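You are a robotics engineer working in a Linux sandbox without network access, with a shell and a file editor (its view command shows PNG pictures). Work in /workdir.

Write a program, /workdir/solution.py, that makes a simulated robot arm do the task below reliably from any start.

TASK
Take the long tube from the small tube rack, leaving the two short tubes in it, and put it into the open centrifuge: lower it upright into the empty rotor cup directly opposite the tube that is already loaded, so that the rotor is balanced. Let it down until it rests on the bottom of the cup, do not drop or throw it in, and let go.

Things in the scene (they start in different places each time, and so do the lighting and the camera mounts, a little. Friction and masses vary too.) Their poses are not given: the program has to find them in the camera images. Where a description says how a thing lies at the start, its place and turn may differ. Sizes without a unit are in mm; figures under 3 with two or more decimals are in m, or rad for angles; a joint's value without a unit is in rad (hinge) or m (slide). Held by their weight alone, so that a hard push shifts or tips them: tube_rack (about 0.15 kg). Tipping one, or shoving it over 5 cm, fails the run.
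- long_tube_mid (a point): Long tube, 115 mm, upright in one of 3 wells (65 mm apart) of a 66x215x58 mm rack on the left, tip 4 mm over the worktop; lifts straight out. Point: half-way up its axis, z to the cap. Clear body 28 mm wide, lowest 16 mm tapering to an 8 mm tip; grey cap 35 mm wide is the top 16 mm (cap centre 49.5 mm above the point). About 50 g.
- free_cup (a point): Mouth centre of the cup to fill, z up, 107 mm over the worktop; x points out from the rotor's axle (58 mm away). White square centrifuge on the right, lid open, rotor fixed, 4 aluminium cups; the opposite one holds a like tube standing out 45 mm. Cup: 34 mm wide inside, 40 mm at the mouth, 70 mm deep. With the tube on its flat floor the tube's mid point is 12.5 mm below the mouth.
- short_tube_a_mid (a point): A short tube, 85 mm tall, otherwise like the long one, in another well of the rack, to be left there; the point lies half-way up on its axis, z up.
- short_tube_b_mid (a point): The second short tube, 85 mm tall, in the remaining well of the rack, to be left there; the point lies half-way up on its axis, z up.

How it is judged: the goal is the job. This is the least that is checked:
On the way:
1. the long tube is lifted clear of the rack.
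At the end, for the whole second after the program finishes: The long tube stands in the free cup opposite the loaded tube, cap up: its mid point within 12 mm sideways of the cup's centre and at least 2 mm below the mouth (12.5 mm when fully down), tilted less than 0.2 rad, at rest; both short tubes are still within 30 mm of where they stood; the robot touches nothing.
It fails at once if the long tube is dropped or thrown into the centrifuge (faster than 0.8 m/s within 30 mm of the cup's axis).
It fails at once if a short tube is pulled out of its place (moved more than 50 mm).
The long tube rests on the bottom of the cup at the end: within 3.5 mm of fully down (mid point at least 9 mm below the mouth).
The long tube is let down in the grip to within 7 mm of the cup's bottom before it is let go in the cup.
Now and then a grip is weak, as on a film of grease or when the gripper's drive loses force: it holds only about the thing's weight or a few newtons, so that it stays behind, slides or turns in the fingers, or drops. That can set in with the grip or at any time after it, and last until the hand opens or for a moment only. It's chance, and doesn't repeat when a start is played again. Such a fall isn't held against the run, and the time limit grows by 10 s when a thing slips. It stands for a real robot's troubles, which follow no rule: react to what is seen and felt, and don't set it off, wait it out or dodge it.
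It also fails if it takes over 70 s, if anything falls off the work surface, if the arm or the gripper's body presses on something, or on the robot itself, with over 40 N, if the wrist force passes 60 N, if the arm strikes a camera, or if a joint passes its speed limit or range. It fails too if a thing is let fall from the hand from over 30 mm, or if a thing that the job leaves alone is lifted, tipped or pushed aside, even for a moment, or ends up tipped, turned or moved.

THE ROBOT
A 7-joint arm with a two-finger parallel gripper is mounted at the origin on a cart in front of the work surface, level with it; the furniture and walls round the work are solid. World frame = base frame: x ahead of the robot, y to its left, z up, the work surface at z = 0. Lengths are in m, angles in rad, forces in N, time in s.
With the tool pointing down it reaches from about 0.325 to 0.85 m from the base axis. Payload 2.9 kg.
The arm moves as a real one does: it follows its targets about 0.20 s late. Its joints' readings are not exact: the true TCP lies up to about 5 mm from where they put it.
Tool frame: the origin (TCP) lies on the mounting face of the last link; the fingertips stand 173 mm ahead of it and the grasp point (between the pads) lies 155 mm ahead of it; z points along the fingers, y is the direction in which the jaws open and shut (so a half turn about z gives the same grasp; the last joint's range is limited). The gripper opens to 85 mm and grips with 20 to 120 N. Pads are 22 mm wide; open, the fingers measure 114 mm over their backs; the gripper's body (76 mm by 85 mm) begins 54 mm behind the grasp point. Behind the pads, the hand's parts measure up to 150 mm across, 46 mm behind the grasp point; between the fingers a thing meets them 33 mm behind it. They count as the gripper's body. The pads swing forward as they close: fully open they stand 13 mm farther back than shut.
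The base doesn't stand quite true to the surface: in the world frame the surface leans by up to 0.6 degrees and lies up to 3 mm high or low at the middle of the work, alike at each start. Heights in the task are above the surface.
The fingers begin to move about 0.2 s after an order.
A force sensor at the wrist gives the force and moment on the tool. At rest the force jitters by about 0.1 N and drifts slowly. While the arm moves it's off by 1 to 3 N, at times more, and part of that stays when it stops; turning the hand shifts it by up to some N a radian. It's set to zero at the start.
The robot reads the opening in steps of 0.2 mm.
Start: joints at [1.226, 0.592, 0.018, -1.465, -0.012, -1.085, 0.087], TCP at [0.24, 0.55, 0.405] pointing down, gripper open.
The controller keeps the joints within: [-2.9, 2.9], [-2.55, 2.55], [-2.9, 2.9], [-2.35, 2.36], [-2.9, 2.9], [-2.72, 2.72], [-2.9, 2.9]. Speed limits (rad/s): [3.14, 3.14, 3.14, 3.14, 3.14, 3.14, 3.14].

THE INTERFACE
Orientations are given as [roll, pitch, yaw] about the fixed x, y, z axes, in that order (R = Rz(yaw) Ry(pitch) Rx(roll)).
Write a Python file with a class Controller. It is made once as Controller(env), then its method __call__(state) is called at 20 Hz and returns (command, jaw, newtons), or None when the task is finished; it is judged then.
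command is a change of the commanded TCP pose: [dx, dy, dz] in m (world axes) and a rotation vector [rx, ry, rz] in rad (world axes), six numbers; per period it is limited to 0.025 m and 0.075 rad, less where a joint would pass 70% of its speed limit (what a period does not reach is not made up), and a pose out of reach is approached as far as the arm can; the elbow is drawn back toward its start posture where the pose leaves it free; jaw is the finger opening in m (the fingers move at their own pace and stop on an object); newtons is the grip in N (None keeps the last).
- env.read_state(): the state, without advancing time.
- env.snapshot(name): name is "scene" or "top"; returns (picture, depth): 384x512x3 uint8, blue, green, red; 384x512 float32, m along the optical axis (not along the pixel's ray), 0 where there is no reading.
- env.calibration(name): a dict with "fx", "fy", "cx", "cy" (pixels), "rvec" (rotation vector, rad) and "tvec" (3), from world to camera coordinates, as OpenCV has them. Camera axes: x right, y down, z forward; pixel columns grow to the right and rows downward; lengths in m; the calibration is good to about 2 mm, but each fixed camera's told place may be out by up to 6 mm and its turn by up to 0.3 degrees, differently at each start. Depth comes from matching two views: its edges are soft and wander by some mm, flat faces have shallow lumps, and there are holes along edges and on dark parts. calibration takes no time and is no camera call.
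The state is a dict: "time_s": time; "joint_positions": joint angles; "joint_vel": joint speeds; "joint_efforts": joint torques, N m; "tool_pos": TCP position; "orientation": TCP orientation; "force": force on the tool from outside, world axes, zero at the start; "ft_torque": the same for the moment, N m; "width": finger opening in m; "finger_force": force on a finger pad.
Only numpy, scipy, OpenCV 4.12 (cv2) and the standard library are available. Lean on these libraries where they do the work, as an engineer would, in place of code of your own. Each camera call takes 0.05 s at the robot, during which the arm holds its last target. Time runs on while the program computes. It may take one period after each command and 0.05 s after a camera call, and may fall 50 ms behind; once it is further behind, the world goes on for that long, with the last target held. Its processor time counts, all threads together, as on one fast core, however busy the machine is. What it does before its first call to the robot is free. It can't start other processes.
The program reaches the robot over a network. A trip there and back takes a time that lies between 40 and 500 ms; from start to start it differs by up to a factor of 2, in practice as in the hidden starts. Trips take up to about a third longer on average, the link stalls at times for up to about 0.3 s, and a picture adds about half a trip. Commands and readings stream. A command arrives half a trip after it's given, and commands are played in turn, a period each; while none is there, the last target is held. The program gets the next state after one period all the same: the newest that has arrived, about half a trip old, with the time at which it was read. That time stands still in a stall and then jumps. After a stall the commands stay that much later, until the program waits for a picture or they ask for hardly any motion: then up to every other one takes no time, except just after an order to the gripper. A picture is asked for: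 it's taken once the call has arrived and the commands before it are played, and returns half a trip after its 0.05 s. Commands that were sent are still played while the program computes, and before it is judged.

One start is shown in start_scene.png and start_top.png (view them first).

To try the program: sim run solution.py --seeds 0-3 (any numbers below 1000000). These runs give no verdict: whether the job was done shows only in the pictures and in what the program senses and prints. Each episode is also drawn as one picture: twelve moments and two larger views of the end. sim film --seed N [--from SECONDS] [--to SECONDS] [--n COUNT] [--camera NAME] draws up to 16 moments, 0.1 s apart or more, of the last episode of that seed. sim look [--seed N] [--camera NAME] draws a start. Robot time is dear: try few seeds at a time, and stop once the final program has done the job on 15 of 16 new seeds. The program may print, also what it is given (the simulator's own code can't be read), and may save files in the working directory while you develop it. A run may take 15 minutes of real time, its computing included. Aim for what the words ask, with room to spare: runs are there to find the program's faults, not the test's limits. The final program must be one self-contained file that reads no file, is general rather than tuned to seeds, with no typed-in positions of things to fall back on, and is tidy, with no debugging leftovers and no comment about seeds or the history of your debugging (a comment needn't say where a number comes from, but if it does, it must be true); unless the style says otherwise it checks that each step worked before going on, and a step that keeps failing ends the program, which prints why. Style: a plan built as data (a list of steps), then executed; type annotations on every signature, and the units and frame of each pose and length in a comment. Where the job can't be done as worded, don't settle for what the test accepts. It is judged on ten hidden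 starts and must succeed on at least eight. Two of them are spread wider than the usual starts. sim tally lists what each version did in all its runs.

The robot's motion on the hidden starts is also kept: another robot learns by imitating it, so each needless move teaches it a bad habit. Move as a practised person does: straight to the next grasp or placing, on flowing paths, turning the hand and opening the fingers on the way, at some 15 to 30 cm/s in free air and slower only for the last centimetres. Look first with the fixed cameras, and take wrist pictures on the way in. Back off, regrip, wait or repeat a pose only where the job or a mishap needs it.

View /workdir/start_scene.png

View /workdir/start_top.png

```bash
cd /workdir; ls -la; sim --help; sim run --help; sim film --help; sim look --help; python3 -c "import sys;print(sys.version)"; nproc
```

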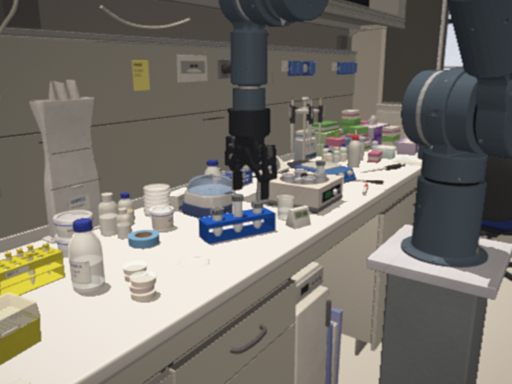

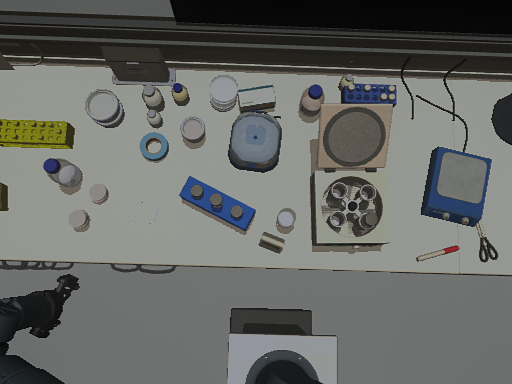

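```text
total 468
drwxr-xr-x  3 agent agent   4096 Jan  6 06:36 .
drwxr-xr-x 23 root  root    4096 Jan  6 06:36 ..
drwxr-xr-x  2 agent agent   4096 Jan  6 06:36 pics
-rw-r--r--  1 agent agent 245212 Jan  1  1970 start_scene.png
-rw-r--r--  1 agent agent 221047 Jan  1  1970 start_top.png
usage: sim [-h] {run,look,film,tally} ...

positional arguments:
  {run,look,film,tally}

options:
  -h, --help            show this help message and exit
usage: sim run [-h] [--seeds SEEDS] [--film] program

positional arguments:
  program

options:
  -h, --help     show this help message and exit
  --seeds SEEDS
  --film
usage: sim film [-h] [--seed SEED] [--from START] [--to STOP] [--n N]
                [--camera CAMERA]

options:
  -h, --help       show this help message and exit
  --seed SEED
  --from START
  --to STOP
  --n N
  --camera CAMERA
usage: sim look [-h] [--seed SEED] [--camera CAMERA]

options:
  -h, --help       show this help message and exit
  --seed SEED
  --camera CAMERA
3.13.15 (main, Aug  5 2026, 12:25:43) [GCC 15.3.0]
4
```

```bash
cd /workdir; mkdir -p data; cat > collect.py <<'E'
import numpy as np, pickle, time, os
class Controller:
    def __init__(s, env):
        s.env=env
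        d={'state':env.read_state()}
        for n in ('top','scene'):
            d[n+'_cal']=env.calibration(n)
            d[n]=[env.snapshot(n) for _ in range(3)]
            print(env.read_state()['time_s'])
        print(d['state']); print(d['top_cal'], d['scene_cal'])
        k=len(os.listdir('data'))
        pickle.dump(d,open(f'data/d{k}_{os.getpid()}.pkl','wb'))
    def __call__(s,st): return None
E
time sim run collect.py --seeds 0-5; ls data pics
```

```text
seed 0: ran (3.66 s)
  peaks (forces smoothed over 0.04 s; joint_speed as a share of its limit): {'wrist_N': 0.14, 'joint_speed': 0.0}
  printed:
    1.05
    2.225
    {'time_s': 0.0, 'joint_positions': array([ 1.22564491,  0.59201102,  0.0200209 , -1.47125293, -0.01049722,
           -1.08487404,  0.08721296]), 'joint_vel': array([-0.00588275, -0.00151579, -0.00447492,  0.00037389, -0.00071612,
            0.00111508,  0.00012283]), 'joint_efforts': array([-5.12368445e-01, -1.27164618e+02, -7.26585887e+00,  2.24877823e+01,
           -1.79564749e+00, -4.70783133e-02,  2.16797877e-02]), 'tool_pos': array([0.238501  , 0.54822723, 0.40228757]), 'orientation': array([-3.14023783,  0.00656301,  1.16000664]), 'force': array([0., 0., 0.]), 'ft_torque': array([-0.00181543, -0.00117429, -0.0027307 ]), 'finger_force': 0.0, 'width': 0.085466}
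    {'fx': 469.51763448548786, 'fy': 469.51763448548786, 'cx': 256.3380127651843, 'cy': 192.53449039231037, 'rvec': array([ 2.13418587, -2.12881823,  0.18147961]), 'tvec': array([0.10894295, 0.56060857, 1.33498661])} {'fx': 455.75141471911223, 'fy': 455.75141471911223, 'cx': 255.06061879871012, 'cy': 187.29778122799718, 'rvec': array([ 0.61068545, -2.13836165,  1.65359184]), 'tvec': array([0.47638282, 0.14587713, 1.19308125])}
seed 1: ran (3.55 s)
  peaks (forces smoothed over 0.04 s; joint_speed as a share of its limit): {'wrist_N': 0.14, 'joint_speed': 0.0}
  printed:
    1.0083
    2.15
    {'time_s': 0.0, 'joint_positions': array([ 1.22565323,  0.59201864,  0.0200093 , -1.47126121, -0.01049487,
           -1.08485205,  0.08719653]), 'joint_vel': array([-0.00573495, -0.00114044, -0.00254663,  0.00124825, -0.00058925,
            0.0003479 ,  0.00041239]), 'joint_efforts': array([-5.09201336e-01, -1.27141052e+02, -7.25452970e+00,  2.25158354e+01,
           -1.77465493e+00, -3.80272033e-02,  2.13108029e-02]), 'tool_pos': array([0.23850111, 0.54822715, 0.4022812 ]), 'orientation': array([-3.14024138,  0.00655669,  1.16002068]), 'force': array([0., 0., 0.]), 'ft_torque': array([ 0.00269468, -0.00616531,  0.00182407]), 'finger_force': 0.0, 'width': 0.085466}
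    {'fx': 469.51763448548786, 'fy': 469.51763448548786, 'cx': 256.3380127651843, 'cy': 192.53449039231037, 'rvec': array([ 2.12571252, -2.16661961,  0.15972389]), 'tvec': array([0.10301181, 0.52465313, 1.34439035])} {'fx': 455.75141471911223, 'fy': 455.75141471911223, 'cx': 255.06061879871012, 'cy': 187.29778122799718, 'rvec': array([ 0.65965818, -2.12733737,  1.64779246]), 'tvec': array([0.52367358, 0.15435154, 1.18884294])}
seed 2: ran (3.67 s)
  peaks (forces smoothed over 0.04 s; joint_speed as a share of its limit): {'wrist_N': 0.14, 'joint_speed': 0.0}
  printed:
    1.05
    2.25
    {'time_s': 0.0, 'joint_positions': array([ 1.22566442,  0.59201892,  0.02001465, -1.47125371, -0.01050392,
           -1.08484538,  0.08720207]), 'joint_vel': array([-4.24200848e-03, -7.37183190e-04, -3.03218598e-03, -3.62937475e-04,
           -7.14021743e-04, -1.67806427e-04,  9.99640627e-05]), 'joint_efforts': array([-5.12793590e-01, -1.27162683e+02, -7.28975139e+00,  2.24875253e+01,
           -1.78919125e+00, -4.54789021e-02, -3.81089112e-03]), 'tool_pos': array([0.23849562, 0.54823495, 0.40228358]), 'orientation': array([-3.1402452 ,  0.00654235,  1.16003492]), 'force': array([0., 0., 0.]), 'ft_torque': array([ 0.00067865,  0.00354054, -0.00192831]), 'finger_force': 0.0, 'width': 0.085466}
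    {'fx': 469.51763448548786, 'fy': 469.51763448548786, 'cx': 256.3380127651843, 'cy': 192.53449039231037, 'rvec': array([ 2.09848055, -2.16240416,  0.16872175]), 'tvec': array([0.11477937, 0.54144332, 1.3634038 ])} {'fx': 455.75141471911223, 'fy': 455.75141471911223, 'cx': 255.06061879871012, 'cy': 187.29778122799718, 'rvec': array([ 0.65968287, -2.1382976 ,  1.65332236]), 'tvec': array([0.48305912, 0.15875374, 1.19253057])}
seed 3: ran (5.28 s)
  peaks (forces smoothed over 0.04 s; joint_speed as a share of its limit): {'wrist_N': 0.14, 'joint_speed': 0.0}
  printed:
    1.75
    3.7583
    {'time_s': 0.0, 'joint_positions': array([ 1.22565635,  0.59201743,  0.02000635, -1.47125465, -0.01048368,
           -1.08485643,  0.08720469]), 'joint_vel': array([-4.76957968e-03, -5.37709614e-04, -3.83733483e-03, -1.27614809e-04,
           -1.20368569e-03, -1.03424309e-03, -3.18389276e-05]), 'joint_efforts': array([-4.88867654e-01, -1.27152619e+02, -7.27744769e+00,  2.24660033e+01,
           -1.78980394e+00, -3.18004305e-02,  2.62291904e-02]), 'tool_pos': array([0.23849923, 0.54822868, 0.40228363]), 'orientation': array([-3.14023302,  0.00655408,  1.16000789]), 'force': array([0., 0., 0.]), 'ft_torque': array([-0.00179343, -0.00249319, -0.00381252]), 'finger_force': 0.0, 'width': 0.085466}
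    {'fx': 469.51763448548786, 'fy': 469.51763448548786, 'cx': 256.3380127651843, 'cy': 192.53449039231037, 'rvec': array([ 2.12436081, -2.15212981,  0.15720079]), 'tvec': array([0.10502722, 0.54001118, 1.3629119 ])} {'fx': 455.75141471911223, 'fy': 455.75141471911223, 'cx': 255.06061879871012, 'cy': 187.29778122799718, 'rvec': array([ 0.68376895, -2.12509991,  1.67288649]), 'tvec': array([0.4978924 , 0.1860087 , 1.19408565])}
seed 4: ran (4.74 s)
  peaks (forces smoothed over 0.04 s; joint_speed as a share of its limit): {'wrist_N': 0.14, 'joint_speed': 0.0}
  printed:
    1.525
    3.25
    {'time_s': 0.0, 'joint_positions': array([ 1.22565519,  0.59201899,  0.0200123 , -1.47124799, -0.01049314,
           -1.084857  ,  0.08718665]), 'joint_vel': array([-5.16427117e-03, -1.54602957e-03, -4.10188220e-03,  6.12260645e-04,
           -8.16051617e-04, -6.21738948e-04, -3.44594546e-05]), 'joint_efforts': array([-5.04336415e-01, -1.27181755e+02, -7.28605958e+00,  2.24918471e+01,
           -1.80052454e+00, -1.44543484e-02, -9.51982421e-03]), 'tool_pos': array([0.23849983, 0.54823217, 0.40228495]), 'orientation': array([-3.14023749,  0.00654902,  1.16003408]), 'force': array([0., 0., 0.]), 'ft_torque': array([ 0.00708144, -0.00508619,  0.00760466]), 'finger_force': 0.0, 'width': 0.085466}
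    {'fx': 469.51763448548786, 'fy': 469.51763448548786, 'cx': 256.3380127651843, 'cy': 192.53449039231037, 'rvec': array([ 2.09748223, -2.16685917,  0.18813952]), 'tvec': array([0.10612898, 0.56015325, 1.32654058])} {'fx': 455.75141471911223, 'fy': 455.75141471911223, 'cx': 255.06061879871012, 'cy': 187.29778122799718, 'rvec': array([ 0.66645854, -2.14670927,  1.64993477]), 'tvec': array([0.50593247, 0.16526069, 1.20789937])}
seed 5: ran (4.33 s)
  peaks (forces smoothed over 0.04 s; joint_speed as a share of its limit): {'wrist_N': 0.14, 'joint_speed': 0.0}
  printed:
    1.4417
    2.9
    {'time_s': 0.0, 'joint_positions': array([ 1.22565698,  0.59201017,  0.02001014, -1.47126733, -0.01049156,
           -1.08486744,  0.08718413]), 'joint_vel': array([-0.00536778, -0.00199312, -0.00333053,  0.00035814, -0.00075818,
           -0.00169401, -0.00062045]), 'joint_efforts': array([-4.94506970e-01, -1.27187479e+02, -7.26446069e+00,  2.24551559e+01,
           -1.80477713e+00, -5.13315544e-02,  3.12968383e-02]), 'tool_pos': array([0.23849642, 0.54822331, 0.40228397]), 'orientation': array([-3.14023921,  0.00656995,  1.16003607]), 'force': array([0., 0., 0.]), 'ft_torque': array([-0.00059846,  0.0016019 ,  0.00256786]), 'finger_force': 0.0, 'width': 0.085466}
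    {'fx': 469.51763448548786, 'fy': 469.51763448548786, 'cx': 256.3380127651843, 'cy': 192.53449039231037, 'rvec': array([ 2.1064923 , -2.14876883,  0.18952411]), 'tvec': array([0.10548288, 0.54886482, 1.35706865])} {'fx': 455.75141471911223, 'fy': 455.75141471911223, 'cx': 255.06061879871012, 'cy': 187.29778122799718, 'rvec': array([ 0.64650581, -2.10008577,  1.66660481]), 'tvec': array([0.52649874, 0.17729196, 1.19499896])}
6 run
data:
d0_863.pkl
d1_868.pkl
d2_865.pkl
d3_866.pkl
d4_905.pkl
d5_902.pkl

pics:

real	0m18.069s
user	0m0.027s
sys	0m0.004s
```

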